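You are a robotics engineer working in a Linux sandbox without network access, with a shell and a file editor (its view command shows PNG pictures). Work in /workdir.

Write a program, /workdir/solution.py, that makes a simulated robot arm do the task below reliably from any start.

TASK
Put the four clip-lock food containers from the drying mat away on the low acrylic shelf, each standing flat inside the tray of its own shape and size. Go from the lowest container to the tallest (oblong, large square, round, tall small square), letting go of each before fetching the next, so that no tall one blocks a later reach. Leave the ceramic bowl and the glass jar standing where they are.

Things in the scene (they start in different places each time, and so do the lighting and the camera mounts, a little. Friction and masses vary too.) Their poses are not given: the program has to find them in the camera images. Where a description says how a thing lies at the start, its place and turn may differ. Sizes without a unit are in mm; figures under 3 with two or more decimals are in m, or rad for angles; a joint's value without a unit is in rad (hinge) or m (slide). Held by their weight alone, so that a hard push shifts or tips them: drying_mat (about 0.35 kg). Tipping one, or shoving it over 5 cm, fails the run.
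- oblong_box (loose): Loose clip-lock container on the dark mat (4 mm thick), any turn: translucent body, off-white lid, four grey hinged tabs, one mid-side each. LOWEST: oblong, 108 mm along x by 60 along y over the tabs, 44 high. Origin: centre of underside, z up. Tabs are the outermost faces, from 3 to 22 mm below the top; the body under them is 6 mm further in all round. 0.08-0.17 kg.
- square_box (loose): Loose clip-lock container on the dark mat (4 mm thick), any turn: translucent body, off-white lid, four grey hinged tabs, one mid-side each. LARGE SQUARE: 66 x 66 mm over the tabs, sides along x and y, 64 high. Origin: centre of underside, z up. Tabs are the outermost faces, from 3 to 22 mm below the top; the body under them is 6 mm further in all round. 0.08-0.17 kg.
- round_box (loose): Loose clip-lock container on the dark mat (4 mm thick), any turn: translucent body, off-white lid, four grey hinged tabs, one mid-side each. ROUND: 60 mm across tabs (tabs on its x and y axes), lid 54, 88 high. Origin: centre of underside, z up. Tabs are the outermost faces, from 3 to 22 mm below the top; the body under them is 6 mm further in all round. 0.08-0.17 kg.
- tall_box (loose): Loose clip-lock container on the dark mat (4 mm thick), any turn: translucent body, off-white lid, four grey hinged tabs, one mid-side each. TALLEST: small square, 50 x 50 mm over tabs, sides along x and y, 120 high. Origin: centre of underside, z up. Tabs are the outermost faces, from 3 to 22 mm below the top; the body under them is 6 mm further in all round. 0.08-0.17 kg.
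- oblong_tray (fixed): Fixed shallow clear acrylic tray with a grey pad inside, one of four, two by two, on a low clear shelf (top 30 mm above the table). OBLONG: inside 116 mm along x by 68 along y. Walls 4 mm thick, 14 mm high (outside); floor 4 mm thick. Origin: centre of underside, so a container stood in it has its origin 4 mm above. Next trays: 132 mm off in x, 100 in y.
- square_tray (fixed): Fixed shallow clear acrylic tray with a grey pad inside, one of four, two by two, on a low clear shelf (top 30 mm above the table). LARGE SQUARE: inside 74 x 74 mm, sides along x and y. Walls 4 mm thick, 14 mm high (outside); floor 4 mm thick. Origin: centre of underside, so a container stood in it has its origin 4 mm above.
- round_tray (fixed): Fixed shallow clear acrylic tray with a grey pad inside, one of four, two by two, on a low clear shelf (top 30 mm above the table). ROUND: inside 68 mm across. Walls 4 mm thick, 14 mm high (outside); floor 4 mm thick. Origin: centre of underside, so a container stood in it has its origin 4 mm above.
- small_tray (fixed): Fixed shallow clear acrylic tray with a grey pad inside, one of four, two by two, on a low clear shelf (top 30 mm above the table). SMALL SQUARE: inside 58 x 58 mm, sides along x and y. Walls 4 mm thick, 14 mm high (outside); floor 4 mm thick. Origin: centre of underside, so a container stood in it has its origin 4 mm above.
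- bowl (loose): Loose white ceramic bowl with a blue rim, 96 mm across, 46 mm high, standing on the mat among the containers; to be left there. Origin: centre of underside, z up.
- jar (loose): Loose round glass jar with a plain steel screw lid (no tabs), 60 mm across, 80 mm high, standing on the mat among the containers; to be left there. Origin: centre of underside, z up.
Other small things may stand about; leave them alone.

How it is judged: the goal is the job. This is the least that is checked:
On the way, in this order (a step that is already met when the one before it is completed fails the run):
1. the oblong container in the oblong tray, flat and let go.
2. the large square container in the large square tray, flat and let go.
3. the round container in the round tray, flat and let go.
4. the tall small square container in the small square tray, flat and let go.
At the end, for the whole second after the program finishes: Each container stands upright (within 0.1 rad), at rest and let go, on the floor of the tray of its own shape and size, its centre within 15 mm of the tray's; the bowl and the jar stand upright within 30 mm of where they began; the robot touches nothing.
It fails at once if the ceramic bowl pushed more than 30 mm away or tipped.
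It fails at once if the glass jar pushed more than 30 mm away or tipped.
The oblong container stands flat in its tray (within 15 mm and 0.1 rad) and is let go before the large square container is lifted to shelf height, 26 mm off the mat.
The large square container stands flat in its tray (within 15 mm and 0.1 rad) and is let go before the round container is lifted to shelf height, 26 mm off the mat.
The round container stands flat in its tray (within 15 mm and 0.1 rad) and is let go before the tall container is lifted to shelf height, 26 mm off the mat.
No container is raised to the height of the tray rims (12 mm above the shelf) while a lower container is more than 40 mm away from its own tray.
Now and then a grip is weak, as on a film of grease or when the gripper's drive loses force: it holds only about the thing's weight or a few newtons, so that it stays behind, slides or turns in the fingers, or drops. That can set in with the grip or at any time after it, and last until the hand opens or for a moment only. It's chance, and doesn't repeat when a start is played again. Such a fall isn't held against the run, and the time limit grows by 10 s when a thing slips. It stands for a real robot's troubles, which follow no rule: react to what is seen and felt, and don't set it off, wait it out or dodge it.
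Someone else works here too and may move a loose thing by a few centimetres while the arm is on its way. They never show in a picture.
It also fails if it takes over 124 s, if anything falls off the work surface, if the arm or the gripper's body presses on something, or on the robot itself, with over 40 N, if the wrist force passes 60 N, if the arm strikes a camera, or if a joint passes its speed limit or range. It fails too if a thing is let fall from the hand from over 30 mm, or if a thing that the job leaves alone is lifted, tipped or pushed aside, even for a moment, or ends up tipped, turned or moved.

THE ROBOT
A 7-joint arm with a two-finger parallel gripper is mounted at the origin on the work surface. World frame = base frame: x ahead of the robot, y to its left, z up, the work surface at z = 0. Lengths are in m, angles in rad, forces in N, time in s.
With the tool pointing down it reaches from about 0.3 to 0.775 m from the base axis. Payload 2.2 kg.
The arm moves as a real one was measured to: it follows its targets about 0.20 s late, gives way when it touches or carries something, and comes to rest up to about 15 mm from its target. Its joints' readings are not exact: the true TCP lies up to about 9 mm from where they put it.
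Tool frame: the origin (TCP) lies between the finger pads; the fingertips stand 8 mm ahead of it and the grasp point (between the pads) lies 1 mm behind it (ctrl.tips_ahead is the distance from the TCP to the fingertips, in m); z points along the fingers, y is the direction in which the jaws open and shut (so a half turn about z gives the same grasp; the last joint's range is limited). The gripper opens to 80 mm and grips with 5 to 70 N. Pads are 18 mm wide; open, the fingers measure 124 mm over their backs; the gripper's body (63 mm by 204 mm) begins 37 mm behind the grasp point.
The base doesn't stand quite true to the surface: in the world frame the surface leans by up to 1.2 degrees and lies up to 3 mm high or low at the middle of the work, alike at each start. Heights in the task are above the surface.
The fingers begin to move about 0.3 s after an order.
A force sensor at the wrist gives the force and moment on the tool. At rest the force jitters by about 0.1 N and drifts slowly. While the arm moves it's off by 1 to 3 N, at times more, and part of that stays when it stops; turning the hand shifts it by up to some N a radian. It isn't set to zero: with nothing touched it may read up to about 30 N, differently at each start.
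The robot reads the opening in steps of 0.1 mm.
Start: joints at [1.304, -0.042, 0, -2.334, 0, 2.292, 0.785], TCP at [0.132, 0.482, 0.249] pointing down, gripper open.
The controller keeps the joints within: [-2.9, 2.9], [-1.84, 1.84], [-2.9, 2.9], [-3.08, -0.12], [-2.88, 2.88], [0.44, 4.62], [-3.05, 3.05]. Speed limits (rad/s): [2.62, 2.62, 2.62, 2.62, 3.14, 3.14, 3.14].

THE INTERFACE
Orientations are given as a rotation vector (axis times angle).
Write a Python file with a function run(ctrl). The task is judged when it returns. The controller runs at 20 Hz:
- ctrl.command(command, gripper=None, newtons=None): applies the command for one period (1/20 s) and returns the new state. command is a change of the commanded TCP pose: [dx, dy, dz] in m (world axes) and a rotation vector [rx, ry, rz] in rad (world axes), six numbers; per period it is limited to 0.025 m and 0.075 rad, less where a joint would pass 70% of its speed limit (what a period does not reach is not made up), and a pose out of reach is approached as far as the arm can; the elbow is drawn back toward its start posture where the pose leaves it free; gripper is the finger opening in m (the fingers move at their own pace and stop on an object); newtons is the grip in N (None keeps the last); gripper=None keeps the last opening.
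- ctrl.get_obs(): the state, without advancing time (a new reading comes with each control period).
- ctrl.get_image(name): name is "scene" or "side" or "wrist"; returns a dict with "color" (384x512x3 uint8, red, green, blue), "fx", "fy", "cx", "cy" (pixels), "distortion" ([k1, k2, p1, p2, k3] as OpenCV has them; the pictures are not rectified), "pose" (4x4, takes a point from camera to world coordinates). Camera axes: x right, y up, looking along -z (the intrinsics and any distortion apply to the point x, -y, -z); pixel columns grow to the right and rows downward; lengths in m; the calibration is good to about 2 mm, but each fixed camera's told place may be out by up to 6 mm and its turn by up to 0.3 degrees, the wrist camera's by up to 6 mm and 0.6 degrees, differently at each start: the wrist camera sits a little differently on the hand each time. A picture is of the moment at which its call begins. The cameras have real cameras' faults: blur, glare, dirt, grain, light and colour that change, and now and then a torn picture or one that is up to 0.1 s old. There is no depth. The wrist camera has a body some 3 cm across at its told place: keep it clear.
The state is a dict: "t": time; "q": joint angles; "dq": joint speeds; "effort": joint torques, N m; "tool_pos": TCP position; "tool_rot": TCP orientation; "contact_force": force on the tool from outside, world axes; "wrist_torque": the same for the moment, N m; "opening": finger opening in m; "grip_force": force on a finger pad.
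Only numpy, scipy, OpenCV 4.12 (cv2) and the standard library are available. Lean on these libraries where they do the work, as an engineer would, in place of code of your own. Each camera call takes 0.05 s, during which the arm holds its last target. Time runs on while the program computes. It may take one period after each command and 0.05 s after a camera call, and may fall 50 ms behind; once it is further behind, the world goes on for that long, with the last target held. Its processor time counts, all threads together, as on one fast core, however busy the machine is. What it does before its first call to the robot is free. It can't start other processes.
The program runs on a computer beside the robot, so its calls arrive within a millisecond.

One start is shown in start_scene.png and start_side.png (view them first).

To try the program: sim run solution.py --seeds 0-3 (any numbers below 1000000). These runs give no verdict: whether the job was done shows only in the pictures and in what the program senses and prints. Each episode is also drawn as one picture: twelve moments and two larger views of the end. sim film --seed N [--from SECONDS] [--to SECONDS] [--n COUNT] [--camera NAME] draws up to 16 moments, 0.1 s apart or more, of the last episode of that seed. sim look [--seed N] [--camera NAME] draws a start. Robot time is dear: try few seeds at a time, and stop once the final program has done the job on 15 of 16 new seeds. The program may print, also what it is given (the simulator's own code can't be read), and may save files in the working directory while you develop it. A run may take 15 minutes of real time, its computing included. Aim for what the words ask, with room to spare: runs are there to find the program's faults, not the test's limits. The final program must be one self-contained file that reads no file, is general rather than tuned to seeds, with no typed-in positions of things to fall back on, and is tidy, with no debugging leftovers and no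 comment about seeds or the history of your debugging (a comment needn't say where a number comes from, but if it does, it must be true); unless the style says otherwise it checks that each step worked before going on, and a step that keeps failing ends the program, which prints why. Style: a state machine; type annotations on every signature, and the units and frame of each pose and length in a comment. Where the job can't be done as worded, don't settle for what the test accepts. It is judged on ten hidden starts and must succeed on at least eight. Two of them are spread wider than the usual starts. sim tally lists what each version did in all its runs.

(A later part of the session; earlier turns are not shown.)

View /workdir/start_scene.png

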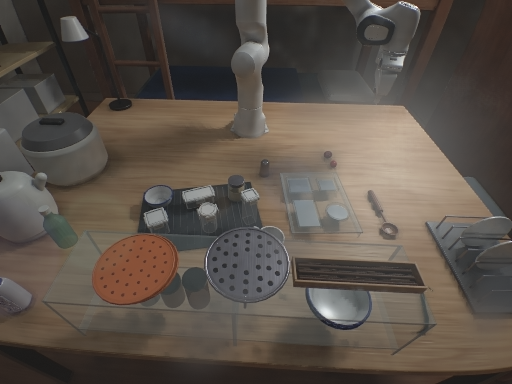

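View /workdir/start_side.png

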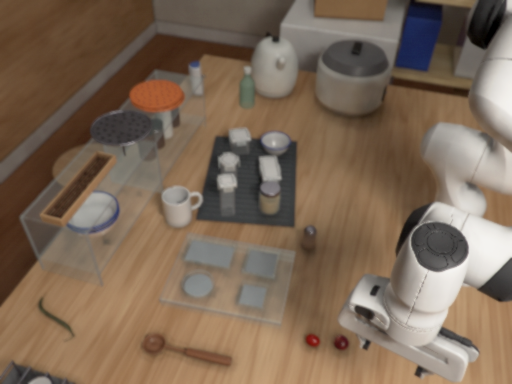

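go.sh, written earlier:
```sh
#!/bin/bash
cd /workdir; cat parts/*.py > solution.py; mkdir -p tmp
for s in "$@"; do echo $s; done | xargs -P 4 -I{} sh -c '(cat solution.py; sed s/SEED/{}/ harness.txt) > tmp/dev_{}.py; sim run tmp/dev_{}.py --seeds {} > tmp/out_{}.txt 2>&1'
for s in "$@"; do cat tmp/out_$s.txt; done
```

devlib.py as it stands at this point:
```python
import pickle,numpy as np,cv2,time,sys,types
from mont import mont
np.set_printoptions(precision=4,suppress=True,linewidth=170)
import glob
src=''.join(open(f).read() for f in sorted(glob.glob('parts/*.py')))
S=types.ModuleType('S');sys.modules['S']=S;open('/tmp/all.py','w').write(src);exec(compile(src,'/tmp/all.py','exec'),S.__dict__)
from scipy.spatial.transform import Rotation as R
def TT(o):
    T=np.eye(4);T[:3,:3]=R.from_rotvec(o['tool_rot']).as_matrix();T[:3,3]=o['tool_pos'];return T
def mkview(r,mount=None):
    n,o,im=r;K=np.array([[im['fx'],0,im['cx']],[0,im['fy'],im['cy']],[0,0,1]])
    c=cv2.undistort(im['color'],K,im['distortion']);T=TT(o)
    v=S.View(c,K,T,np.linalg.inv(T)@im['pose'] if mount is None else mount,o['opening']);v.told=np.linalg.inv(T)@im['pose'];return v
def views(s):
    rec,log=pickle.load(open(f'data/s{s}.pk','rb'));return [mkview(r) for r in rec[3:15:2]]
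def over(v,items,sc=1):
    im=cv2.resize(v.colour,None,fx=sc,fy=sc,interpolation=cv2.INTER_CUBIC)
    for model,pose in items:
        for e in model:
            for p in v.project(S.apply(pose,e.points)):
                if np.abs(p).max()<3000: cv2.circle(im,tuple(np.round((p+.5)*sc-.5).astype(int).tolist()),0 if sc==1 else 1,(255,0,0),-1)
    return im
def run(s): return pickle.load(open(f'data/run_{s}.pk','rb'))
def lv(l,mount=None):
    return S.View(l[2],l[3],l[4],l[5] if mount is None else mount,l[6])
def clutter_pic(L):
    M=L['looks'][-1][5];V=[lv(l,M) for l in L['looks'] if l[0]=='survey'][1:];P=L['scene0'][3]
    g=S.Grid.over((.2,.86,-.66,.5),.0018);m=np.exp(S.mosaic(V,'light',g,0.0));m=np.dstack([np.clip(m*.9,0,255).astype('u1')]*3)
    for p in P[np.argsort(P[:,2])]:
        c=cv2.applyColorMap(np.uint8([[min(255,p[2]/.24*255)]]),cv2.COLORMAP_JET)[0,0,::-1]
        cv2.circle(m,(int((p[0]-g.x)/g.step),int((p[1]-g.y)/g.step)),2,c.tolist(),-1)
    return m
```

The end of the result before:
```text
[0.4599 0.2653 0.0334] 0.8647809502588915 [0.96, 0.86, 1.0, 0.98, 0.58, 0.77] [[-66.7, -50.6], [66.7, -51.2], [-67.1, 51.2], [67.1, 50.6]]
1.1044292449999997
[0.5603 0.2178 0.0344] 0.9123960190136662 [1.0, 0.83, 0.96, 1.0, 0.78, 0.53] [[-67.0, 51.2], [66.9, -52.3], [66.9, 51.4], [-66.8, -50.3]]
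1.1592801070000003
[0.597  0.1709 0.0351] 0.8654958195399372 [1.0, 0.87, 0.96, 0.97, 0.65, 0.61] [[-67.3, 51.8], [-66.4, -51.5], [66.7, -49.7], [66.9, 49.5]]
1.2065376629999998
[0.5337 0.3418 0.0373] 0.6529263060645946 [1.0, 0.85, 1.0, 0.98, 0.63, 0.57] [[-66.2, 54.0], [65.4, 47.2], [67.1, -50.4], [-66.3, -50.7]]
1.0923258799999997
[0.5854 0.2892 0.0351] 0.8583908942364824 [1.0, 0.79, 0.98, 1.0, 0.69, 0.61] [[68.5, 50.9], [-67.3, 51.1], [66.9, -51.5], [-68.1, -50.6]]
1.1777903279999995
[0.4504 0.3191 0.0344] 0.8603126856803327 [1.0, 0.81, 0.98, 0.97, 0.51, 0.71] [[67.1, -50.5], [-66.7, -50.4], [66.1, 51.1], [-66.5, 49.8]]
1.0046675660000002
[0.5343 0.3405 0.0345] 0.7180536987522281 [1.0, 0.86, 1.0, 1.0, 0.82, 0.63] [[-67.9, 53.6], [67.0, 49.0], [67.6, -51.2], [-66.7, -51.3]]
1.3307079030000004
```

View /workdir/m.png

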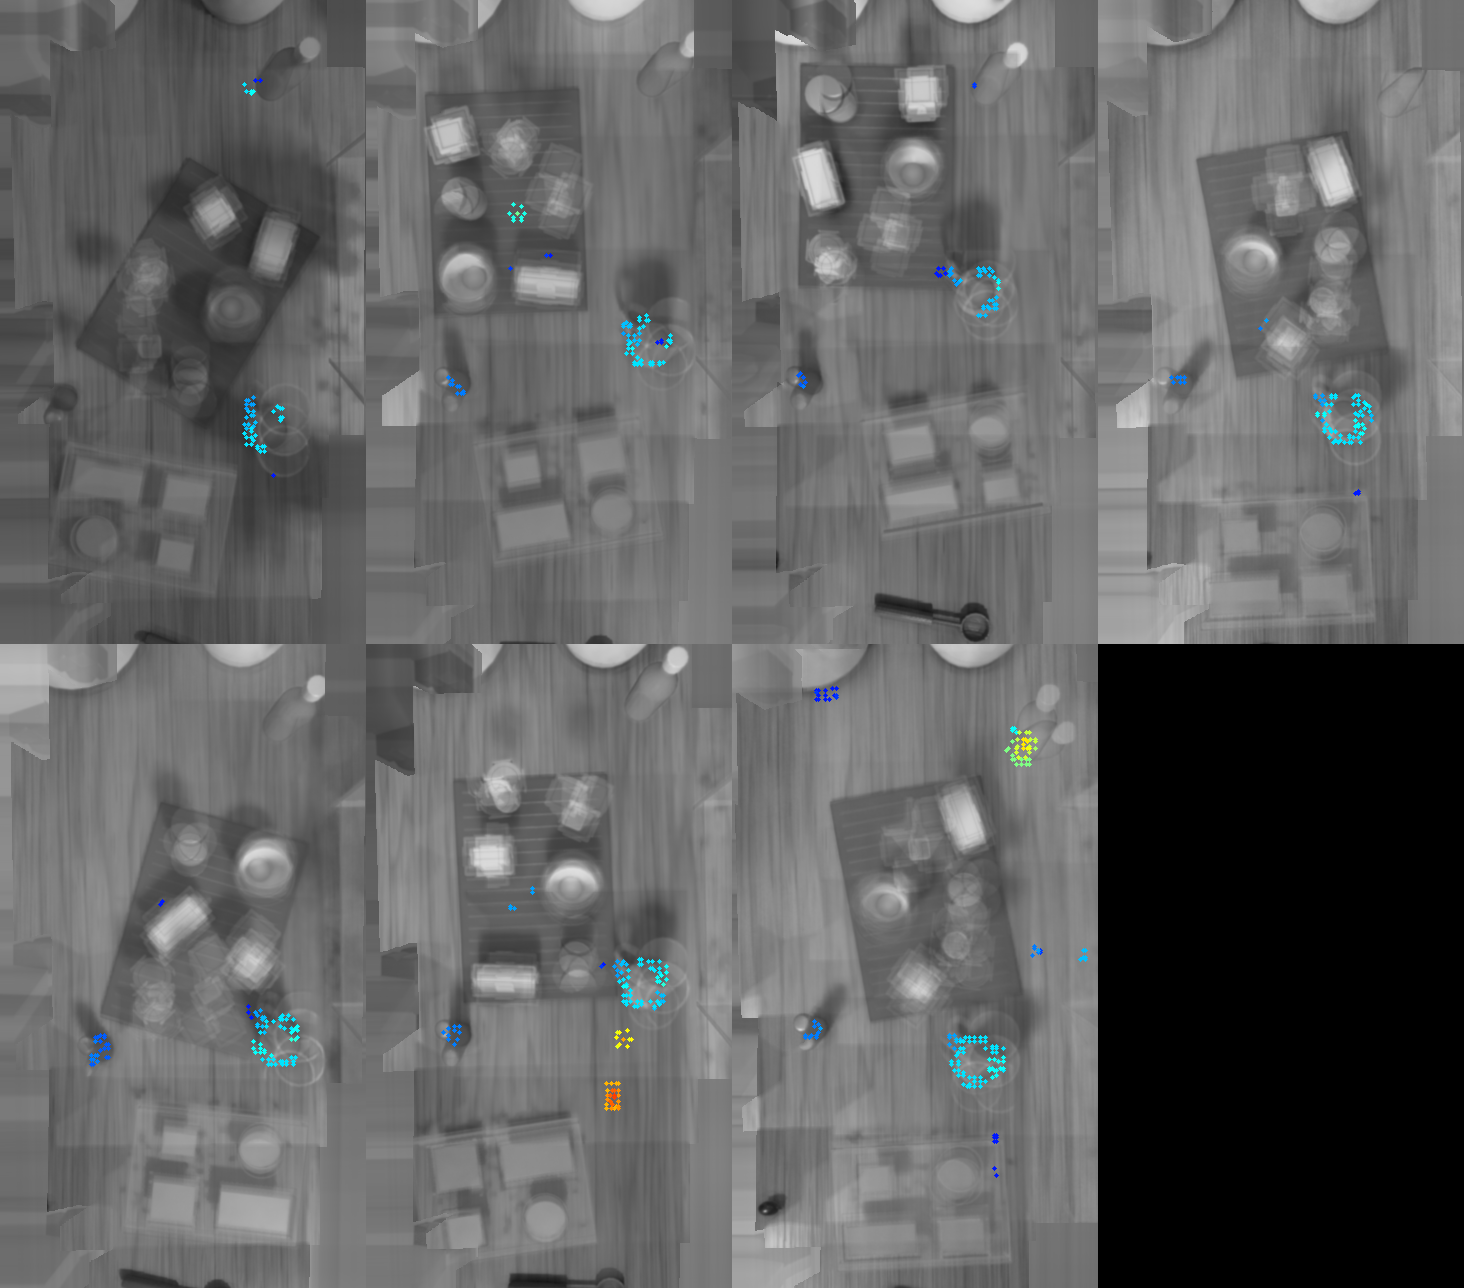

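```bash
cd /workdir; time ./go.sh 0 1 2 9
```

```text
seed 0: ran (15.27 s, 0.42 s of it while the program computed)
  peaks (forces smoothed over 0.04 s; joint_speed as a share of its limit): {'wrist_N': 1.89, 'joint_speed': 0.4}
  printed:
    Stopped in state SURVEY: the trays cannot be found.
seed 0 drawn, picture: /workdir/pics/film_12_0.png
1 run
seed 1: ran (19.15 s, 1.45 s of it while the program computed)
  peaks (forces smoothed over 0.04 s; joint_speed as a share of its limit): {'wrist_N': 1.9, 'joint_speed': 0.42}
  printed:
       [0.0-13.6] survey mount [2.8 3.9 2.2] [('tall square', [470.0, -39.0, 118.0], 0.93), ('round', [477.0, -172.0, 90.0], 0.85), ('large square', [580.0, -271.0, 61.0], 1.0), ('oblong', [681.0, -218.0, 43.0], 1.0), ('bowl', [612.0, -109.0, 45.0], 0.54), ('jar', [543.0, 16.0, 79.0], 0.62)]
    Stopped in state INSPECT: the gripper has no room to take the oblong container.
seed 1 drawn, picture: /workdir/pics/film_11_1.png
1 run
seed 2: ran (57.89 s, 1.69 s of it while the program computed)
  peaks (forces smoothed over 0.04 s; joint_speed as a share of its limit): {'wrist_N': 8.57, 'joint_speed': 0.59}
  printed:
       [0.0-13.6] survey mount [ 4.9 -1.4  0.8] [('tall square', [546.0, -289.0, 116.0], 1.0), ('round', [475.0, -375.0, 89.0], 0.86), ('large square', [374.0, -402.0, 63.0], 0.95), ('oblong', [528.0, -153.0, 43.0], 1.0), ('bowl', [397.0, -163.0, 45.0], 0.86), ('jar', [389.0, -296.0, 79.0], 0.62)]
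       [13.6-17.0] inspect [ 526.5 -150.    44.8] q1.00 yaw 0.10 lean 0.25 back 0.031 d 0.006 room [16.4][14.8]
       [17.0-20.8] approach [ 525.1 -147.    46.7] q0.95 err [ 0.8  0.3 -1.   2.9  0.6 -1.7]
       [20.8-21.6] take w 53.5 held [32.6 -1.  -0.7] lean 0.223
      25.3 s  oblong: no refit
       [25.1-27.3] set_down w 53.5 held [32.7 -1.  -0.4] lean 0.237 off [-1.2 -0.3  5. ] shelfmove [0. 0. 0.]
      29.4 s  oblong: stands in its tray
       [27.3-29.4] release off [-0.4 -1.2  3.4] tilt 0.055 yaw 0.003 q0.98
       [29.4-33.0] inspect [ 373.3 -398.3   61.1] q1.00 yaw 1.30 lean 0.45 back 0.003 d 0.013 room [16.1][29.3]
       [33.0-38.8] approach [ 373.  -395.9   61.2] q1.00 err [ 1.3 -1.4 -0.7 -0.1  2.4 -2.8]
       [38.8-39.6] take w 65.7 held [  6.8   0.3 -11.1] lean 0.452
       [44.2-46.5] set_down w 65.7 held [  7.8   0.3 -10.6] lean 0.461 off [-1.  -0.7 -2.1] shelfmove [-5.5 -0.2  0.2]
      48.6 s  large square: stands in its tray
       [46.5-48.6] release off [-0.5 -2.1 -1.3] tilt 0.072 yaw -0.010 q0.97
       [48.6-51.6] inspect [ 475.5 -374.    88.7] q0.97 yaw 0.70 lean 0.0 back 0.003 d 0.013 room [23.1][27.9]
       [51.6-55.2] approach [ 475.5 -370.    88.8] q0.85 err [ 1.  -1.3 -0.4 -2.2 -0.5  1.3]
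       [55.2-56.0] take w 59.9 held [  2.1   0.1 -12.3] lean 0.041
      56.6 s  round: lost from the fingers
       [56.0-56.6] carry 
    Stopped in state SEARCH: lost.
seed 2 drawn, picture: /workdir/pics/film_14_2.png
1 run
seed 9: ran (79.67 s, 1.72 s of it while the program computed)
  peaks (forces smoothed over 0.04 s; joint_speed as a share of its limit): {'wrist_N': 5.86, 'joint_speed': 0.49}
  printed:
       [0.0-13.6] survey mount [ 0.6 -2.7  2.6] [('tall square', [572.0, -37.0, 121.0], 1.0), ('round', [490.0, -26.0, 90.0], 0.87), ('large square', [638.0, -98.0, 65.0], 1.0), ('oblong', [521.0, -158.0, 44.0], 0.99), ('bowl', [660.0, -257.0, 47.0], 0.94), ('jar', [540.0, -290.0, 81.0], 0.64)]
       [13.6-19.0] inspect [ 518.9 -156.5   45.4] q1.00 yaw 2.42 lean 0.0 back 0.031 d 0.006 room [8.8][30.6]
       [19.0-22.6] approach [ 517.9 -153.2   45.4] q0.98 err [ 1.6 -0.8  0.1 -1.3 -0.1  1.8]
       [22.6-23.4] take w 53.5 held [29.9 -0.1 -5.8] lean 0.011
      29.1 s  oblong: no refit
       [28.9-31.0] set_down w 53.5 held [29.8 -1.3 -8.2] lean 0.012 off [-2.4 -0.   4.3] shelfmove [0. 0. 0.]
      32.8 s  oblong: stands in its tray
       [31.0-32.8] release off [-2.6 -2.1  1.3] tilt 0.025 yaw -0.003 q0.98
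       [32.8-35.7] inspect [635.  -96.2  65.1] q1.00 yaw -0.88 lean 0.0 back 0.003 d 0.013 room [13.6][40.]
       [35.7-39.9] approach [634.4 -92.1  69. ] q0.89 err [ 1.7 -0.4 -0.9 -0.3 -0.6 -0.5]
       [39.9-40.6] take w 65.7 held [  1.4   0.4 -10.2] lean -0.012
       [44.5-47.1] set_down w 65.7 held [  2.2  -0.8 -11.8] lean 0.011 off [-0.7 -1.   3. ] shelfmove [-2.5 -2.3  0. ]
      49.2 s  large square: stands in its tray
       [47.1-49.2] release off [ 0.6 -2.7  0.2] tilt 0.022 yaw -0.004 q0.93
       [49.2-51.6] inspect [487.8 -23.9  90.4] q0.94 yaw -0.76 lean 0.0 back 0.008 d 0.013 room [16.2][37.3]
       [51.6-55.9] approach [483.8 -22.9  90.2] q0.84 err [ 1.8 -0.4 -0.5 -3.3  1.2 -0.1]
       [55.9-56.7] take w 59.7 held [  8.    0.3 -13. ] lean 0.005
      60.1 s  round: no refit
       [59.9-62.3] set_down w 59.7 held [  8.1   0.3 -13. ] lean 0.000 off [ 0.7 -0.2  0.1] shelfmove [-2.5 -2.3  0. ]
      64.4 s  round: stands in its tray
       [62.3-64.4] release off [ 2.2 -0.4  0.3] tilt 0.030 yaw -0.005 q0.94
       [64.4-66.8] inspect [567.5 -37.3 118.4] q1.00 yaw -0.55 lean 0.0 back 0.003 d 0.013 room [40.][40.]
       [66.8-70.4] approach [565.8 -32.9 123.3] q1.00 err [ 1.5 -0.5 -0.1 -3.1 -1.8  0.4]
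       [70.4-71.2] take w 49.7 held [  2.6   0.5 -11.7] lean -0.029
       [73.6-76.3] set_down w 49.7 held [  3.8  -0.6 -13.7] lean 0.010 off [ 0.3 -1.   1.3] shelfmove [-5.6 -1.5  0. ]
      78.3 s  tall square: stands in its tray
       [76.3-78.3] release off [ 3.2 -2.8  0.1] tilt 0.052 yaw -0.026 q1.00
       [78.3-78.3] review 
    Done: all four containers stand in their trays.
seed 9 drawn, picture: /workdir/pics/film_13_9.png
1 run

real	1m55.087s
user	0m0.150s
sys	0m0.062s
```

```bash
cd /workdir; python3 -c "
from devlib import *
L=run(2)
for st,h,tr,o in L['steps']:
    if 55<o['t']: print(st,round(o['t'],2),(h[:3]*1000).round(1),((o['tool_pos']-h[:3])*1000).round(1),o['contact_force'].round(1),round(o['grip_force'],1),o['opening'])
for s in (2,9):
  for st,t,n,r,h in run(s)['held']: print(s,st,round(t,1),n,None if r is None else (S.pose_error(r,h)*1000).round(1)[[0,1,2,4]],end=' | ')
L0=run(0);L1=run(1)
mont([l[2] for l in L0['looks'][1:3]+L0['looks'][-1:]+L1['looks'][-1:]+L['looks'][-4:]],'m.png',4)
mont([clutter_pic(run(s)) for s in (1,2,9)],'m2.png',3)
"; sim film --seed 2 --from 55.5 --to 57.8 --n 8 --camera wrist
```

View /workdir/m.png

View /workdir/m2.png

```text
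approach 55.03 [ 473.2 -372.    75.8] [-1.2  1.3  1. ] [ -0.7  -4.1 -14.8] 0.0 0.07803
approach 55.08 [ 473.2 -372.    75.8] [-1.2  1.3  0.5] [ -0.8  -4.1 -14.6] 0.0 0.07803
approach 55.13 [ 473.2 -372.    75.8] [-1.1  1.4  0.3] [ -0.6  -3.9 -14.2] 0.0 0.07803
approach 55.18 [ 473.2 -372.    75.8] [-1.   1.3  0.4] [ -0.6  -3.9 -13.6] 0.0 0.07803
take 55.23 [ 473.2 -372.    75.8] [-1.   1.3  0.4] [ -0.6  -4.  -14.1] 0.0 0.07803
take 55.28 [ 473.2 -372.    75.8] [-1.   1.2  0.4] [ -0.9  -3.7 -13.9] 0.0 0.07803
take 55.33 [ 473.2 -372.    75.8] [-1.   1.2  0.4] [ -0.8  -3.8 -13.7] 0.0 0.07803
take 55.38 [ 473.2 -372.    75.8] [-1.   1.1  0.4] [ -0.6  -3.9 -14. ] 0.0 0.07803
take 55.43 [ 473.2 -372.    75.8] [-1.1  1.1  0.4] [ -0.7  -3.7 -14. ] 0.0 0.07803
take 55.48 [ 473.2 -372.    75.8] [-1.1  1.   0.4] [ -0.5  -3.6 -14.2] 0.0 0.07803
take 55.53 [ 473.2 -372.    75.8] [-1.1  1.   0.4] [ -0.5  -3.8 -14. ] 0.0 0.07587
take 55.58 [ 473.2 -372.    75.8] [-1.1  1.   0.4] [ -0.4  -3.7 -13.9] 0.0 0.07182
take 55.63 [ 473.2 -372.    75.8] [-1.1  1.   0.4] [ -0.7  -3.9 -14.1] 0.0 0.06723
take 55.68 [ 473.2 -372.    75.8] [-1.1  1.   0.4] [ -0.7  -3.8 -14.1] 0.0 0.062235
take 55.73 [ 473.2 -372.    75.8] [-1.1  0.9  0.4] [ -0.9  -3.7 -14.1] 44.8 0.059805000000000004
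take 55.78 [ 473.2 -372.    75.8] [-1.1  0.9  0.4] [ -0.9  -3.6 -13.6] 44.8 0.059805000000000004
take 55.83 [ 473.2 -372.    75.8] [-1.1  0.9  0.4] [ -0.8  -3.6 -13.4] 44.8 0.059805000000000004
carry 56.09 [ 473.2 -372.    77.3] [-1.   0.8 -1.1] [ -0.7  -3.8 -14. ] 5.1 0.05994
carry 56.14 [ 473.2 -372.    81.9] [-1.   0.8 -5.6] [ -0.8  -3.9 -14. ] 5.1 0.05994
carry 56.19 [ 473.2 -372.    89.2] [ -1.    0.8 -13. ] [ -0.8  -3.9 -13.9] 5.1 0.05994
carry 56.24 [ 473.2 -372.    99.1] [ -0.9   0.7 -22.7] [ -1.2  -3.4 -14.6] 5.1 0.05994
carry 56.34 [ 473.2 -372.   111.1] [  0.4  -0.2 -32.3] [ -0.7  -4.2 -15.3] 5.1 0.05994
carry 56.39 [ 473.2 -372.   124.6] [  1.5  -1.  -43. ] [ -0.7  -3.9 -15.7] 5.1 0.05994
carry 56.44 [ 473.2 -372.   139.2] [  2.4  -1.5 -53.4] [ -1.1  -2.4 -16.8] 5.1 0.05994
carry 56.49 [ 473.2 -372.   154.2] [  3.2  -1.7 -62.3] [ -0.3  -2.6 -16.8] 5.1 0.05994
carry 56.59 [ 473.2 -372.   169. ] [  5.3  -2.4 -57. ] [ -3.   -3.4 -13.7] 0.0 0.04698
2 take 21.6 oblong [ 0.7 -1.  -2.7 24.8] | 2 carry 21.8 oblong [-0.  -0.   0.   1.8] | 2 carry 22.0 oblong [-0.1  0.   0.2 -2. ] | 2 carry 22.3 oblong [-0.   0.   0.1 -1.7] | 2 carry 22.5 oblong [-0.   0.   0.1 -2.2] | 2 carry 22.8 oblong [-0.   0.   0.1 -1.4] | 2 carry 23.0 oblong [-0.   0.   0.2 -3.5] | 2 carry 23.3 oblong [ 0.   0.   0.1 -3.5] | 2 carry 23.5 oblong [ 0.   0.1  0.2 -5.7] | 2 carry 23.8 oblong [ 0.1  0.1  0.2 -8.7] | 2 carry 24.0 oblong [  0.1   0.1   0.2 -11.6] | 2 carry 24.3 oblong [  0.1   0.1   0.2 -12.3] | 2 carry 24.5 oblong [  0.1   0.1   0.3 -12.2] | 2 carry 24.8 oblong [  0.1   0.1   0.3 -13.9] | 2 carry 25.0 oblong [  0.1   0.1   0.3 -13.4] | 2 set_down 25.3 oblong [  0.1   0.1   0.3 -13.4] | 2 take 39.6 large square [-0.8 -0.9 -0.5 -0.4] | 2 carry 39.8 large square [ 0.  -0.  -0.  -0.7] | 2 carry 40.1 large square [ 0.  -0.  -0.  -0.2] | 2 carry 40.3 large square [ 0.1  0.  -0.1 -3.9] | 2 carry 40.6 large square [ 0.1  0.   0.  -0.8] | 2 carry 40.8 large square [ 0.1 -0.   0.1 -1.4] | 2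 carry 41.1 large square [ 0.1  0.   0.1 -0.9] | 2 carry 41.3 large square [0.1 0.  0.1 0.7] | 2 carry 41.6 large square [ 0.5  0.1 -0.1 -7.1] | 2 carry 41.8 large square [ 0.5  0.1  0.1 -2.1] | 2 carry 42.1 large square [ 1.1 -0.   0.5 -9.7] | 2 carry 42.3 large square [ 1.1 -0.   0.5 -9.3] | 2 carry 42.6 large square [ 1.1 -0.   0.5 -9.3] | 2 carry 42.8 large square [ 1.   0.   0.5 -9.4] | 2 carry 43.1 large square [ 1.  -0.   0.5 -9.5] | 2 carry 43.3 large square [ 1.  -0.   0.5 -9.2] | 2 carry 43.6 large square [ 1.  -0.   0.5 -9.4] | 2 carry 43.8 large square [ 1.  -0.   0.5 -9.3] | 2 carry 44.1 large square [ 1.  -0.   0.5 -9.2] | 2 set_down 44.4 large square [ 1.  -0.   0.5 -9.4] | 2 take 56.0 round [ -1.1  -1.3   0.3 -40.1] | 2 carry 56.2 round [ -0.    0.   -0.2 -16.6] | 2 carry 56.5 round None | 9 take 23.4 oblong [ 0.2 -0.2  0.1 -9.1] | 9 carry 23.6 oblong [ 0.  -0.   0.  -0.7] | 9 carry 23.9 oblong [ 0.  -0.   0.2 -1.4] | 9 carry 24.1 oblong [ 0.1  0.2 -3.2  7. ] | 9 carry 24.4 oblong [ 0.   0.1 -3.3  5.9] | 9 carry 24.6 oblong [ 0.   0.1 -3.2  6.4] | 9 carry 24.9 oblong [ 0.1  0.2 -3.2  3.9] | 9 carry 25.1 oblong [ 1.4  0.1 -3.1  7.7] | 9 carry 25.4 oblong [ 1.4  0.2 -3.2 -2.6] | 9 carry 25.6 oblong [ 1.5  0.2 -3.1 -3.5] | 9 carry 25.9 oblong [ 1.4  0.3 -3.2 -4.6] | 9 carry 26.1 oblong [ 1.3  0.1  0.6 -3.5] | 9 carry 26.4 oblong [ 1.4  0.2  0.6 -2.8] | 9 carry 26.6 oblong [ 1.3  0.3  0.6 -2.7] | 9 carry 26.9 oblong [ 1.3  0.3  0.6 -2.4] | 9 carry 27.1 oblong [ 1.3 -1.2 -2.5 -4.5] | 9 carry 27.4 oblong [ 1.4 -1.1 -2.4 -2.9] | 9 carry 27.6 oblong [-0.2 -1.1 -2.3 -1. ] | 9 carry 27.9 oblong [-0.2 -1.  -2.3  0.2] | 9 carry 28.1 oblong [-0.2 -1.1 -2.3 -0.3] | 9 carry 28.4 oblong [-0.2 -1.1 -2.4 -2.3] | 9 carry 28.6 oblong [-0.2 -1.1 -2.4 -1.4] | 9 carry 28.9 oblong [-0.2 -1.1 -2.4 -1.3] | 9 set_down 29.1 oblong [-0.2 -1.1 -2.4 -1.7] | 9 take 40.6 large square [-2.5  1.3  2.5 12. ] | 9 carry 40.8 large square [-0.   0.   0.1  1. ] | 9 carry 41.1 large square [-0.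   0.   0.1  0.6] | 9 carry 41.3 large square [-0.1  0.   0.1 -2. ] | 9 carry 41.6 large square [-0.1  0.   0.1 -4.8] | 9 carry 41.8 large square [-0.1  0.   0.1 -5.2] | 9 carry 42.1 large square [-0.1  0.   0.1  1.1] | 9 carry 42.3 large square [-0.3 -0.   0.3 -1.6] | 9 carry 42.6 large square [ 0.1 -0.1  0.3 15. ] | 9 carry 42.8 large square [  0.8  -1.2  -1.4 -15.3] | 9 carry 43.1 large square [  0.8  -1.2  -1.5 -22.2] | 9 carry 43.3 large square [  0.8  -1.2  -1.6 -27.3] | 9 carry 43.6 large square [  0.8  -1.2  -1.6 -28.3] | 9 carry 43.8 large square [  0.8  -1.1  -1.5 -24.9] | 9 carry 44.1 large square [  0.8  -1.1  -1.5 -24.7] | 9 carry 44.3 large square [  0.8  -1.2  -1.6 -25.3] | 9 set_down 44.7 large square [  0.8  -1.2  -1.6 -23.4] | 9 take 56.7 round [-0.8  0.7 -0.8 -7. ] | 9 carry 56.9 round [-0.   0.   0.1  3.2] | 9 carry 57.2 round [-0.   0.   0.1  2.7] | 9 carry 57.4 round [ 0.1  0.  -0.1  4.3] | 9 carry 57.7 round [-0.   0.   0.1  3.4] | 9 carry 57.9 round [-0.3  0.   0.3 -7.7] | 9 carry 58.2 round [ 0.2 -0.  -0.2 14.6] | 9 carry 58.4 round [ 0.1  0.  -0.1  6.6] | 9 carry 58.7 round [ 0.1  0.  -0.1  3.3] | 9 carry 58.9 round [ 0.1  0.1 -0.   3.3] | 9 carry 59.2 round [ 0.1  0.1 -0.   3.1] | 9 carry 59.4 round [ 0.1  0.1 -0.   4. ] | 9 carry 59.7 round [ 0.1  0.1 -0.   4.8] | 9 carry 59.9 round [ 0.1  0.  -0.   4.6] | 9 set_down 60.1 round [ 0.1  0.  -0.   4.7] | 9 take 71.2 tall square [-1.7  0.9  1.1 25.9] | 9 carry 71.4 tall square [-0.   0.   0.1  7.7] | 9 carry 71.6 tall square [-0.   0.   0.2  8.1] | 9 carry 71.9 tall square [ 0.1  0.   0.1 10.9] | 9 carry 72.1 tall square [ 0.1  0.   0.1 12.1] | 9 carry 72.4 tall square [ 0.2 -0.   0.1 14.2] | 9 carry 72.6 tall square [ 0.1 -0.1  0.1  1.4] | 9 carry 72.9 tall square [  1.3  -1.1  -2.1 -39.9] | 9 carry 73.1 tall square [  1.2  -1.1  -2.1 -42.8] | 9 carry 73.4 tall square [  1.2  -1.   -2.  -40.6] | 9 set_down 73.7 tall square [  1.2  -1.   -2.  -39.2] | picture: /workdir/pics/part_0_2.png
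```

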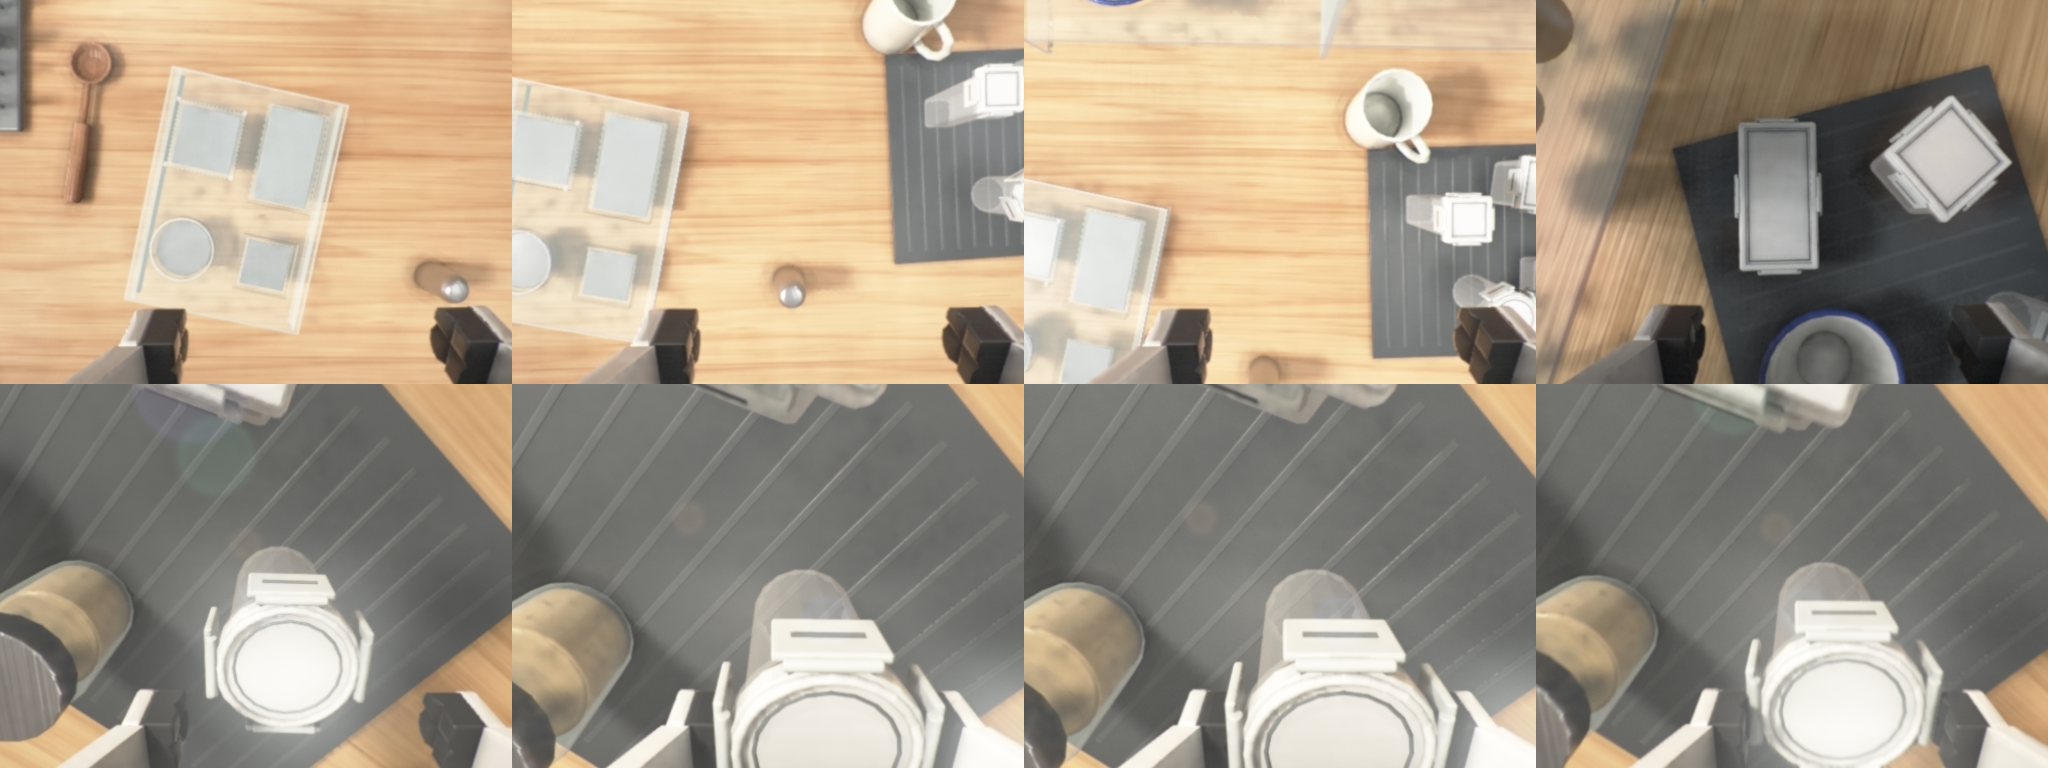

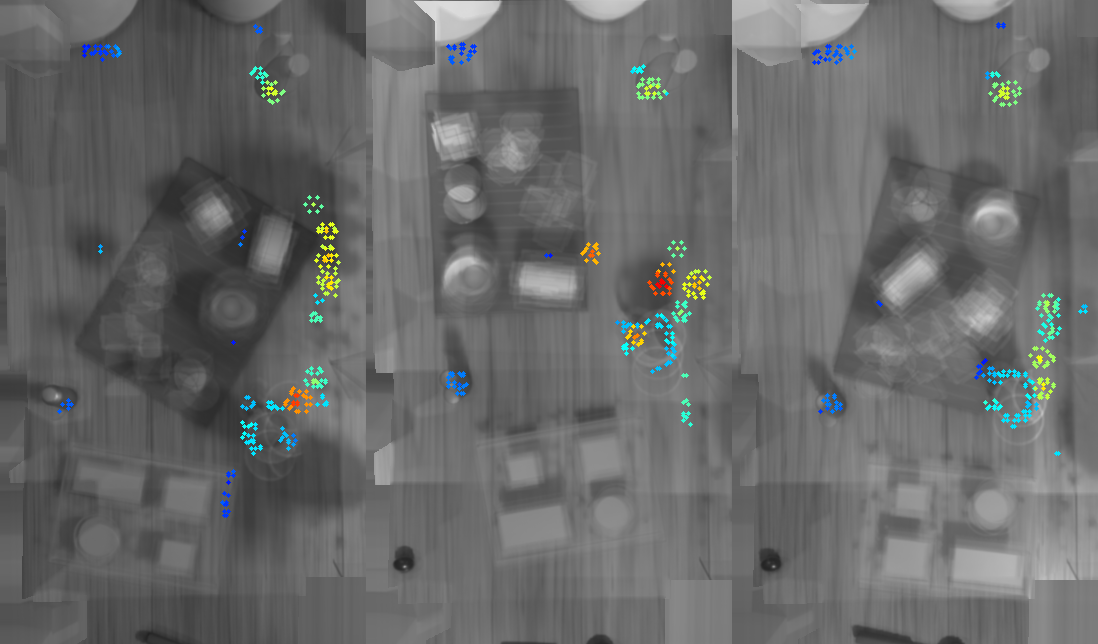

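```bash
cd /workdir; cat > dev14.py <<'E'
from devlib import *
from scipy.optimize import least_squares
import os
seeds=[int(a) for a in sys.argv[1:]]
D={}
for s in seeds:
    L=run(s);ts=np.array([x[3]['t'] for x in L['steps']]);M=L['looks'][-1][5]
    th={n:p for n,p in L['scene0'][0]};gone={}
    for st,t,n,r,h in L['held']: gone.setdefault(n,t-1)
    obs=[];Q=[]
    for l in L['looks'][1:]:
        if l[0] not in('survey','inspect','approach'): continue
        v=lv(l,M);q=L['steps'][np.searchsorted(ts,l[1]+1e-6)-1][3]['q']
        for k,sh in enumerate(S.CONTAINERS):
            if l[1]>gone.get(sh.name,1e9): continue
            f=S.fit_model([v],S.top_edges(sh),th[sh.name],(.02,.02,.02,.002,.002,.3),(.012,.007,.004,.003,.002))
            if f.quality>.75 and f.sight>55: obs.append((q,v.tool,k,S.apply(np.linalg.inv(v.tool@M),f.pose[:3,3])))
    D[s]=(M,obs,np.ravel([th[c.name][:3,3] for c in S.CONTAINERS]));print(s,len(obs))
pickle.dump(D,open('data/ba.pk','wb'))
n=np.linalg.norm
def res(dq,y,s,fs=0):
    M0,obs,_=D[s];C=np.eye(4);C[:3,:3]=R.from_rotvec(y[:3]).as_matrix();M=C@M0;r=[]
    for q,T,k,c in obs:
        Tt=S.link_poses(q+dq)[7]@np.linalg.inv(S.link_poses(q)[7])@T
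        d=S.apply(np.linalg.inv(Tt@M),y[3+3*k:6+3*k])
        r+=list((d/n(d)-c/n(c))*n(c)/.0007)+[(n(d)-n(c)*(1+fs))/(.012*n(c))]
    return np.r_[r,y[:3]/.005,(y[3:]-D[s][2])/.05]
for s in seeds:
    a=least_squares(lambda x:res(np.zeros(7),x,s),np.r_[0,0,0,D[s][2]],loss='soft_l1')
    b=least_squares(lambda x:np.r_[res(x[:7],x[7:],s),x[:7]/.01],np.r_[np.zeros(10),D[s][2]],loss='soft_l1')
    print(s,np.std(a.fun).round(2),np.std(b.fun).round(2),(b.x[:10]*1000).round(1),(1000*np.sqrt(np.diag(np.linalg.inv(b.jac.T@b.jac)))[:7]).round(1))
b=least_squares(lambda x:np.r_[np.concatenate([res(x[:7],x[8+15*i:23+15*i],s,x[7]) for i,s in enumerate(seeds)]),x[:7]/.01],np.concatenate([np.zeros(8)]+[np.r_[0,0,0,D[s][2]] for s in seeds]),loss='soft_l1')
print(np.std(b.fun),(b.x[:8]*1000).round(1))
for i,s in enumerate(seeds): print((b.x[8+15*i:11+15*i]*1000).round(1),((b.x[11+15*i:23+15*i].reshape(4,3)-[[0,0,c.height+.004] for c in S.CONTAINERS])*1000).round().tolist())
E
python3 dev14.py 1 2 6 9
python3 -c "
from devlib import *
L=run(0);V=[lv(l) for l in L['looks'][1:]]
f=S.fit_trays
def g(v,t):
    r=f(v,t);print(r[0],r[1].pose[:3,3],[ (x*1000).round() for x in r[1].slots.values()]);return r
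S.fit_trays=g;S.find_shelf(V)
o=[]
for s in (0,1,2,6,9):
    L=run(s);V=[lv(l,L['looks'][-1][5]) for l in L['looks'] if l[0]=='survey'][6:]
    g=S.Grid.over((.7,.9,-.55,.3),.001);m=np.exp(S.mosaic(V,'light',g,0.0));m=np.dstack([np.clip(m*1.3,0,255).astype('u1')]*3);m[::10,::20]=(255,0,0);o.append(m)
mont(o,'m.png',5)
"
```

View /workdir/m.png

```text
1 22
2 24
6 30
9 33
1 1.54 0.59 [ -0.2   0.2  -3.7   2.3  13.9 -16.2 -13.   -3.4   3.   -2.3] [9.7 5.8 4.1 4.3 4.5 3.7 7.8]
2 1.27 0.51 [ -0.2  -2.5  -6.1   4.9  16.1 -18.6 -14.6   0.9   1.1  -2.4] [9.8 4.4 4.3 3.8 3.2 3.1 6.9]
6 1.6 0.57 [ -0.5  -0.5   1.5  -0.1  15.2 -14.7 -15.   -3.3   1.   -2.3] [9.7 4.  2.8 1.9 2.3 1.2 6.4]
9 1.69 0.63 [ -0.4   2.   -0.9   2.8  20.2 -17.3 -18.3   1.1  -4.1  -2.6] [9.8 4.2 3.7 3.3 3.  3.  6.9]
0.4753059062389414 [ -1.8  -0.7   1.7  -1.5  17.  -15.9 -18.5 -11.3]
[-4.   2.4 -1.9] [[677.0, -211.0, -3.0], [578.0, -264.0, -4.0], [472.0, -168.0, -3.0], [465.0, -36.0, -2.0]]
[ 4.6 -0.5 -0.3] [[522.0, -145.0, -3.0], [373.0, -391.0, -4.0], [474.0, -366.0, -3.0], [543.0, -280.0, -4.0]]
[-4.2  3.  -1.4] [[610.0, -332.0, -3.0], [534.0, -47.0, -2.0], [596.0, -114.0, -3.0], [535.0, -285.0, -3.0]]
[ 1.8 -4.8  1.2] [[514.0, -151.0, -2.0], [630.0, -91.0, -2.0], [481.0, -23.0, -2.0], [563.0, -33.0, -1.0]]
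0.5241078388018616 [0.4751 0.3237 0.0344] [array([ 69., -50.]), array([63., 48.]), array([-66.,  52.]), array([-65., -49.])]
0.42143660616739365 [0.4739 0.3219 0.0342] [array([ 69., -49.]), array([64., 50.]), array([-65., -51.]), array([-68.,  50.])]
0.40655681464504995 [0.4778 0.3234 0.0343] [array([ 66., -51.]), array([-71.,  56.]), array([72., 44.]), array([-68., -49.])]
0.386041613615143 [0.4728 0.3236 0.0341] [array([ 71., -50.]), array([-66.,  57.]), array([-63., -53.]), array([58., 46.])]
0.3865748983209103 [0.4776 0.3194 0.0341] [array([ 65., -47.]), array([-65., -53.]), array([72., 48.]), array([-72.,  52.])]
0.4928185321380735 [0.4733 0.321  0.034 ] [array([ 70., -47.]), array([-61., -54.]), array([-65.,  55.]), array([56., 46.])]
```

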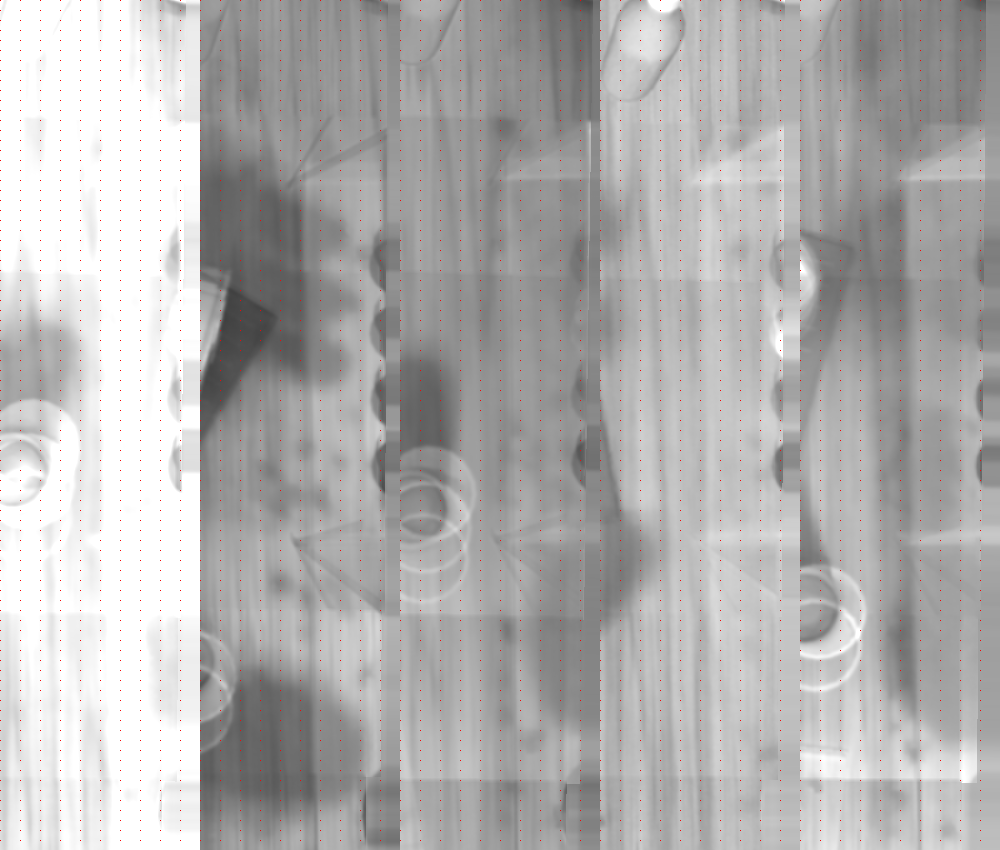

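```bash
cd /workdir; cat >> devlib.py <<'E'
DQ=np.array([0,0,0,0,.017,-.016,-.018])
def fix(q): return S.link_poses(np.array(q)+DQ)[7]
def run(s):
    L=pickle.load(open(f'data/run_{s}.pk','rb'));ts=np.array([x[3]['t'] for x in L['steps']])
    L['looks']=[l[:4]+(fix(L['steps'][max(np.searchsorted(ts,l[1]+1e-6)-1,0)][3]['q']),)+l[5:] for l in L['looks']] if not L.get('fixed') else L['looks']
    return L
def views(s):
    rec,log=pickle.load(open(f'data/s{s}.pk','rb'));V=[mkview(r) for r in rec[3:15:2]]
    for v,r in zip(V,rec[3:15:2]): v.tool=fix(r[1]['q']);v.set_mount(v.mount)
    return V
def survey(s):
    if isinstance(s,str): V=views(s)
    else: V=[lv(l) for l in run(s)['looks'] if l[0]=='survey'][1:]
    M=S.calibrate_mount(V);[v.set_mount(M) for v in V];return V
E
cat > dev15.py <<'E'
from devlib import *
VV=[survey(s) for s in (0,1,2,6,9,'4','10')]
for V in VV:
    for v in V: v.channels['pad2']=1.4*v.channels['light']-v.channels['red']
def tri(F):
    A=0;b=0
    for f,v in F:
        d=f.pose[:3,3]-v.centre;d/=np.linalg.norm(d);Pm=np.eye(3)-np.outer(d,d);A=A+Pm;b=b+Pm@v.centre
    return np.linalg.solve(A,b)
f0=S.fit_trays;S.fit_trays=lambda v,t:(lambda r:(r[0]+.3,r[1]))(f0(v,t))
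SF=[S.find_shelf(V) for V in VV]
for ch,w in (('pad',0),('pad2',0),('grey',0),('light',0)):
  print(ch)
  for V,sf in zip(VV,SF):
    line=''
    for sh in S.CONTAINERS:
        E=[S.level_edges(*S.outline(np.add(sh.half,.003),sh.is_round,.003,.003),ch,'fall',.03)]
        F=[(S.fit_model([v],E,sf.tray(sh),(.02,.02,.03,.001,.001,.1),(.007,.004,.003,.002)),v) for v in V];F=[x for x in F if x[0].sight>.9*len(E[0].points)]
        line+=f" | q{np.mean([f.quality for f,v in F]):.2f} z{np.mean([f.pose[2,3] for f,v in F])*1000:.0f}"
        if len(F)>1: p=tri(F);line+=f" tri{p[2]*1000:.0f} {(S.apply(np.linalg.inv(sf.pose),p)[:2]*1000).round().astype(int)}"
    print(line)
# groove width
import dataclasses
te=S.top_edges
for w in (0,.0022,.003):
  S.top_edges=lambda sh:[dataclasses.replace(te(sh)[0],width=w)]+te(sh)[1:]
  print('width',w)
  for s in (2,6,9):
    L=run(s);line=''
    for sh in S.CONTAINERS:
        H=[h for h in L['held'] if h[2]==sh.name and h[3] is not None]
        if len(H)<5: continue
        P=[];Q=[]
        for h in H:
            v=lv([l for l in L['looks'] if l[1]==h[1]][-1]);f=S.fit_model([v],S.top_edges(sh),v.tool@H[0][3],(.01,.01,.01,.05,.05,.03));P.append(S.pose_error(np.linalg.inv(v.tool)@f.pose,H[0][3]));Q.append(f.quality)
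        line+=f' | {(np.ptp(P,axis=0)*1000)[[0,1,2,4]].round(1)} q{min(Q):.2f}'
    print(line)
    line=''
    for sh,(n,p) in zip(S.CONTAINERS[::-1] if s!=6 else S.CONTAINERS[::-1],L['scene0'][0]):
        Z=[]
        for l in L['looks'][1:]:
            if l[0] in('survey','inspect','approach'):
                v=lv(l,L['looks'][-1][5]);f=S.fit_model([v],S.top_edges(sh),p,(.02,.02,.02,.002,.002,.3),(.012,.007,.004,.003,.002))
                if f.quality>.75 and f.sight>55: Z.append((np.linalg.norm(v.centre-p[:3,3]),f.pose[2,3]-sh.height-.004))
        Z=np.array(Z);line+=f'   {n} '+str([round(1000*float(np.mean(Z[(Z[:,0]>a)&(Z[:,0]<b),1])),1) for a,b in((0,.18),(.18,.3),(.3,1)) if ((Z[:,0]>a)&(Z[:,0]<b)).any()])
    print(line)
E
python3 dev15.py
```

```text
pad
 | q0.90 z47 tri36 [ 66 -47] | q0.83 z51 | q0.55 z46 | q0.85 z55 tri39 [-65 -50]
 | q0.93 z36 | q0.97 z28 tri34 [ 67 -51] | q0.57 z56 | q1.00 z35 tri36 [66 50]
 | q0.99 z35 tri34 [-66  51] | q0.92 z26 tri32 [ 66 -50] | q0.81 z42 tri32 [66 51] | q1.00 z31 tri33 [-66 -50]
 | q0.93 z49 | q0.71 z30 | q0.67 z46 tri33 [ 67 -49] | q0.83 z46 tri36 [-65 -51]
 | q0.97 z36 tri36 [66 51] | q0.96 z29 tri37 [-67  50] | q0.80 z43 tri33 [ 66 -50] | q1.00 z33 tri34 [-67 -51]
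 | q0.94 z35 tri38 [-66  50] | q0.99 z26 tri34 [-66 -50] | q0.73 z40 tri32 [ 66 -50] | q0.97 z34 tri34 [66 50]
 | q0.86 z37 tri36 [ 68 -50] | q0.77 z46 | q0.89 z37 tri39 [67 49] | qnan znan
pad2
 | q0.89 z45 tri36 [ 66 -47] | q0.94 z51 | q0.57 z50 | q0.87 z52 tri38 [-65 -50]
 | q0.91 z35 | q0.99 z30 tri33 [ 67 -50] | q0.61 z57 | q1.00 z35 tri36 [66 50]
 | q1.00 z34 tri34 [-66  51] | q0.98 z26 tri32 [ 67 -50] | q0.77 z42 tri32 [66 50] | q1.00 z32 tri33 [-66 -50]
 | q0.87 z37 | q0.71 z25 | q0.78 z37 tri35 [ 68 -49] | q0.96 z39 tri36 [-65 -51]
 | q0.99 z36 tri36 [66 51] | q0.99 z29 tri37 [-67  50] | q0.80 z44 tri33 [ 66 -50] | q1.00 z33 tri34 [-67 -51]
 | q0.90 z34 tri36 [-66  50] | q1.00 z27 tri34 [-66 -50] | q0.72 z41 tri32 [ 66 -50] | q0.99 z33 tri34 [67 50]
 | q0.98 z36 tri37 [ 68 -51] | q0.98 z31 | q0.89 z38 tri38 [67 49] | qnan znan
grey
 | q0.88 z41 tri37 [ 67 -49] | q0.93 z51 | q0.55 z55 | q0.99 z43 tri38 [-66 -50]
 | q0.88 z34 | q0.90 z35 tri32 [ 66 -50] | q0.80 z32 | q0.91 z35 tri35 [66 50]
 | q0.89 z35 tri33 [-66  50] | q0.85 z27 tri31 [ 67 -51] | q0.77 z47 tri31 [67 50] | q1.00 z32 tri32 [-66 -51]
 | q0.87 z35 | q0.94 z27 | q0.85 z44 tri33 [ 68 -49] | q0.94 z32 tri37 [-64 -51]
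 | q0.80 z39 tri38 [65 49] | q0.88 z32 tri38 [-67  49] | q0.77 z50 tri32 [ 66 -51] | q0.94 z32 tri34 [-67 -51]
 | q0.87 z37 tri30 [-66  49] | q0.70 z42 tri31 [-65 -50] | q0.75 z44 tri30 [ 67 -50] | q0.99 z32 tri33 [67 50]
 | q0.85 z36 tri36 [ 68 -51] | q0.93 z30 | q0.80 z44 tri36 [67 49] | qnan znan
light
 | q0.89 z49 tri36 [ 66 -47] | q0.64 z45 | q0.54 z38 | q0.76 z58 tri39 [-65 -50]
 | q0.57 z34 | q0.91 z39 tri31 [ 68 -50] | q0.55 z55 | q0.95 z36 tri37 [66 50]
 | q0.91 z40 tri35 [-67  51] | q0.79 z35 tri34 [ 64 -49] | q0.78 z43 tri33 [66 51] | q0.98 z32 tri33 [-66 -50]
 | q0.83 z51 | q0.76 z34 | q0.69 z47 tri35 [ 66 -49] | q0.75 z56 tri37 [-66 -52]
 | q0.89 z41 tri33 [67 52] | q0.89 z45 tri34 [-64  52] | q0.82 z43 tri33 [ 66 -50] | q0.93 z34 tri34 [-66 -50]
 | q0.95 z40 tri41 [-67  50] | q0.95 z24 tri34 [-66 -50] | q0.72 z39 tri33 [ 66 -50] | q0.85 z37 tri35 [66 50]
 | q0.72 z44 tri33 [ 66 -49] | q0.81 z50 | q0.80 z36 tri39 [67 49] | qnan znan
width 0
 | [ 0.2  0.1  0.3 13.1] q0.92 | [1.1 0.1 0.8 4.1] q1.00
   tall square [-9.6]   round [-4.8, -5.6, -5.1]   large square [-6.4, -6.7, -9.4]   oblong [-3.2, -4.9, -6.6]
 | [ 3.   0.7  2.5 86.3] q0.94 | [0.5 0.1 0.6 5.4] q0.96 | [0.6 0.3 0.7 7.8] q0.85 | [1.5 2.  1.5 8.5] q0.81
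   tall square [-5.6, -2.7, -10.1]   round [-2.8, -4.8, -4.4]   large square [-4.4, -6.1, -5.6]   oblong [-3.3, -7.0, -6.7]
 | [1.6 1.5 4.  9.8] q0.96 | [ 1.2  1.3  1.9 28.1] q0.86 | [ 0.5  0.1  0.4 15.3] q0.96 | [ 1.4  1.2  2.1 30.8] q0.87
   tall square [-5.7, -6.1]   round [-2.7, -3.8, -4.2]   large square [9.5, -2.9, -5.8]   oblong [-3.8, -5.6, -6.5]
width 0.0022
 | [0.3 0.1 0.2 4.8] q1.00 | [0.3 0.1 0.3 0.7] q1.00
   tall square [-10.4]   round [-4.6, -4.7, -1.2]   large square [-5.3, -6.2, -10.0]   oblong [-2.5, -3.7, -6.7]
 | [ 0.8  0.6  0.6 19.1] q1.00 | [0.3 0.1 0.6 7.8] q1.00 | [0.8 0.4 1.2 6.9] q0.86 | [2.7 0.7 3.2 8.8] q0.87
   tall square [-3.4, -4.2, -10.6]   round [-4.6, 0.7]   large square [-3.4, -4.4, -6.6]   oblong [-4.0, -5.3, -6.5]
 | [ 0.5  0.7  1.5 25.5] q1.00 | [ 0.7  0.9  1.  27.8] q0.96 | [ 0.4  0.3  0.3 16.4] q0.96 | [ 0.9  0.9  1.3 26.9] q1.00
   tall square [-3.2, -6.5]   round [-2.8, -3.7, -0.6]   large square [-3.3, -6.2]   oblong [-2.3, -4.9, -6.8]
width 0.003
 | [0.2 0.1 0.3 3.7] q1.00 | [0.3 0.1 0.4 0.8] q1.00
   tall square [-10.8]   round [-2.4, -0.8]   large square [-4.8, -6.6, -10.0]   oblong [-2.4, -3.4, -6.7]
 | [ 0.4  0.6  0.5 13.7] q1.00 | [0.2 0.1 0.5 3.8] q1.00 | [1.4 0.9 2.  7.9] q0.95 | [3.2 0.4 4.1 8.6] q0.87
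   tall square [-3.2, -4.6, -10.9]   round [-2.6, 1.1]   large square [-3.7, -4.5, -6.6]   oblong [-4.0, -5.0, -6.5]
 | [ 0.3  0.7  1.  24.3] q1.00 | [ 0.6  0.9  0.8 25.1] q0.96 | [ 2.2  2.7  4.  31.7] q0.80 | [ 1.3  1.   1.8 30.5] q1.00
   tall square [-3.3, -6.7]   round [-0.4, 0.1]   large square [-3.5, -6.2]   oblong [-2.0, -4.8, -6.8]
numpy/_core/fromnumeric.py:3860: RuntimeWarning: Mean of empty slice.
  return _methods._mean(a, axis=axis, dtype=dtype,
numpy/_core/_methods.py:144: RuntimeWarning: invalid value encountered in scalar divide
  ret = ret.dtype.type(ret / rcount)
```

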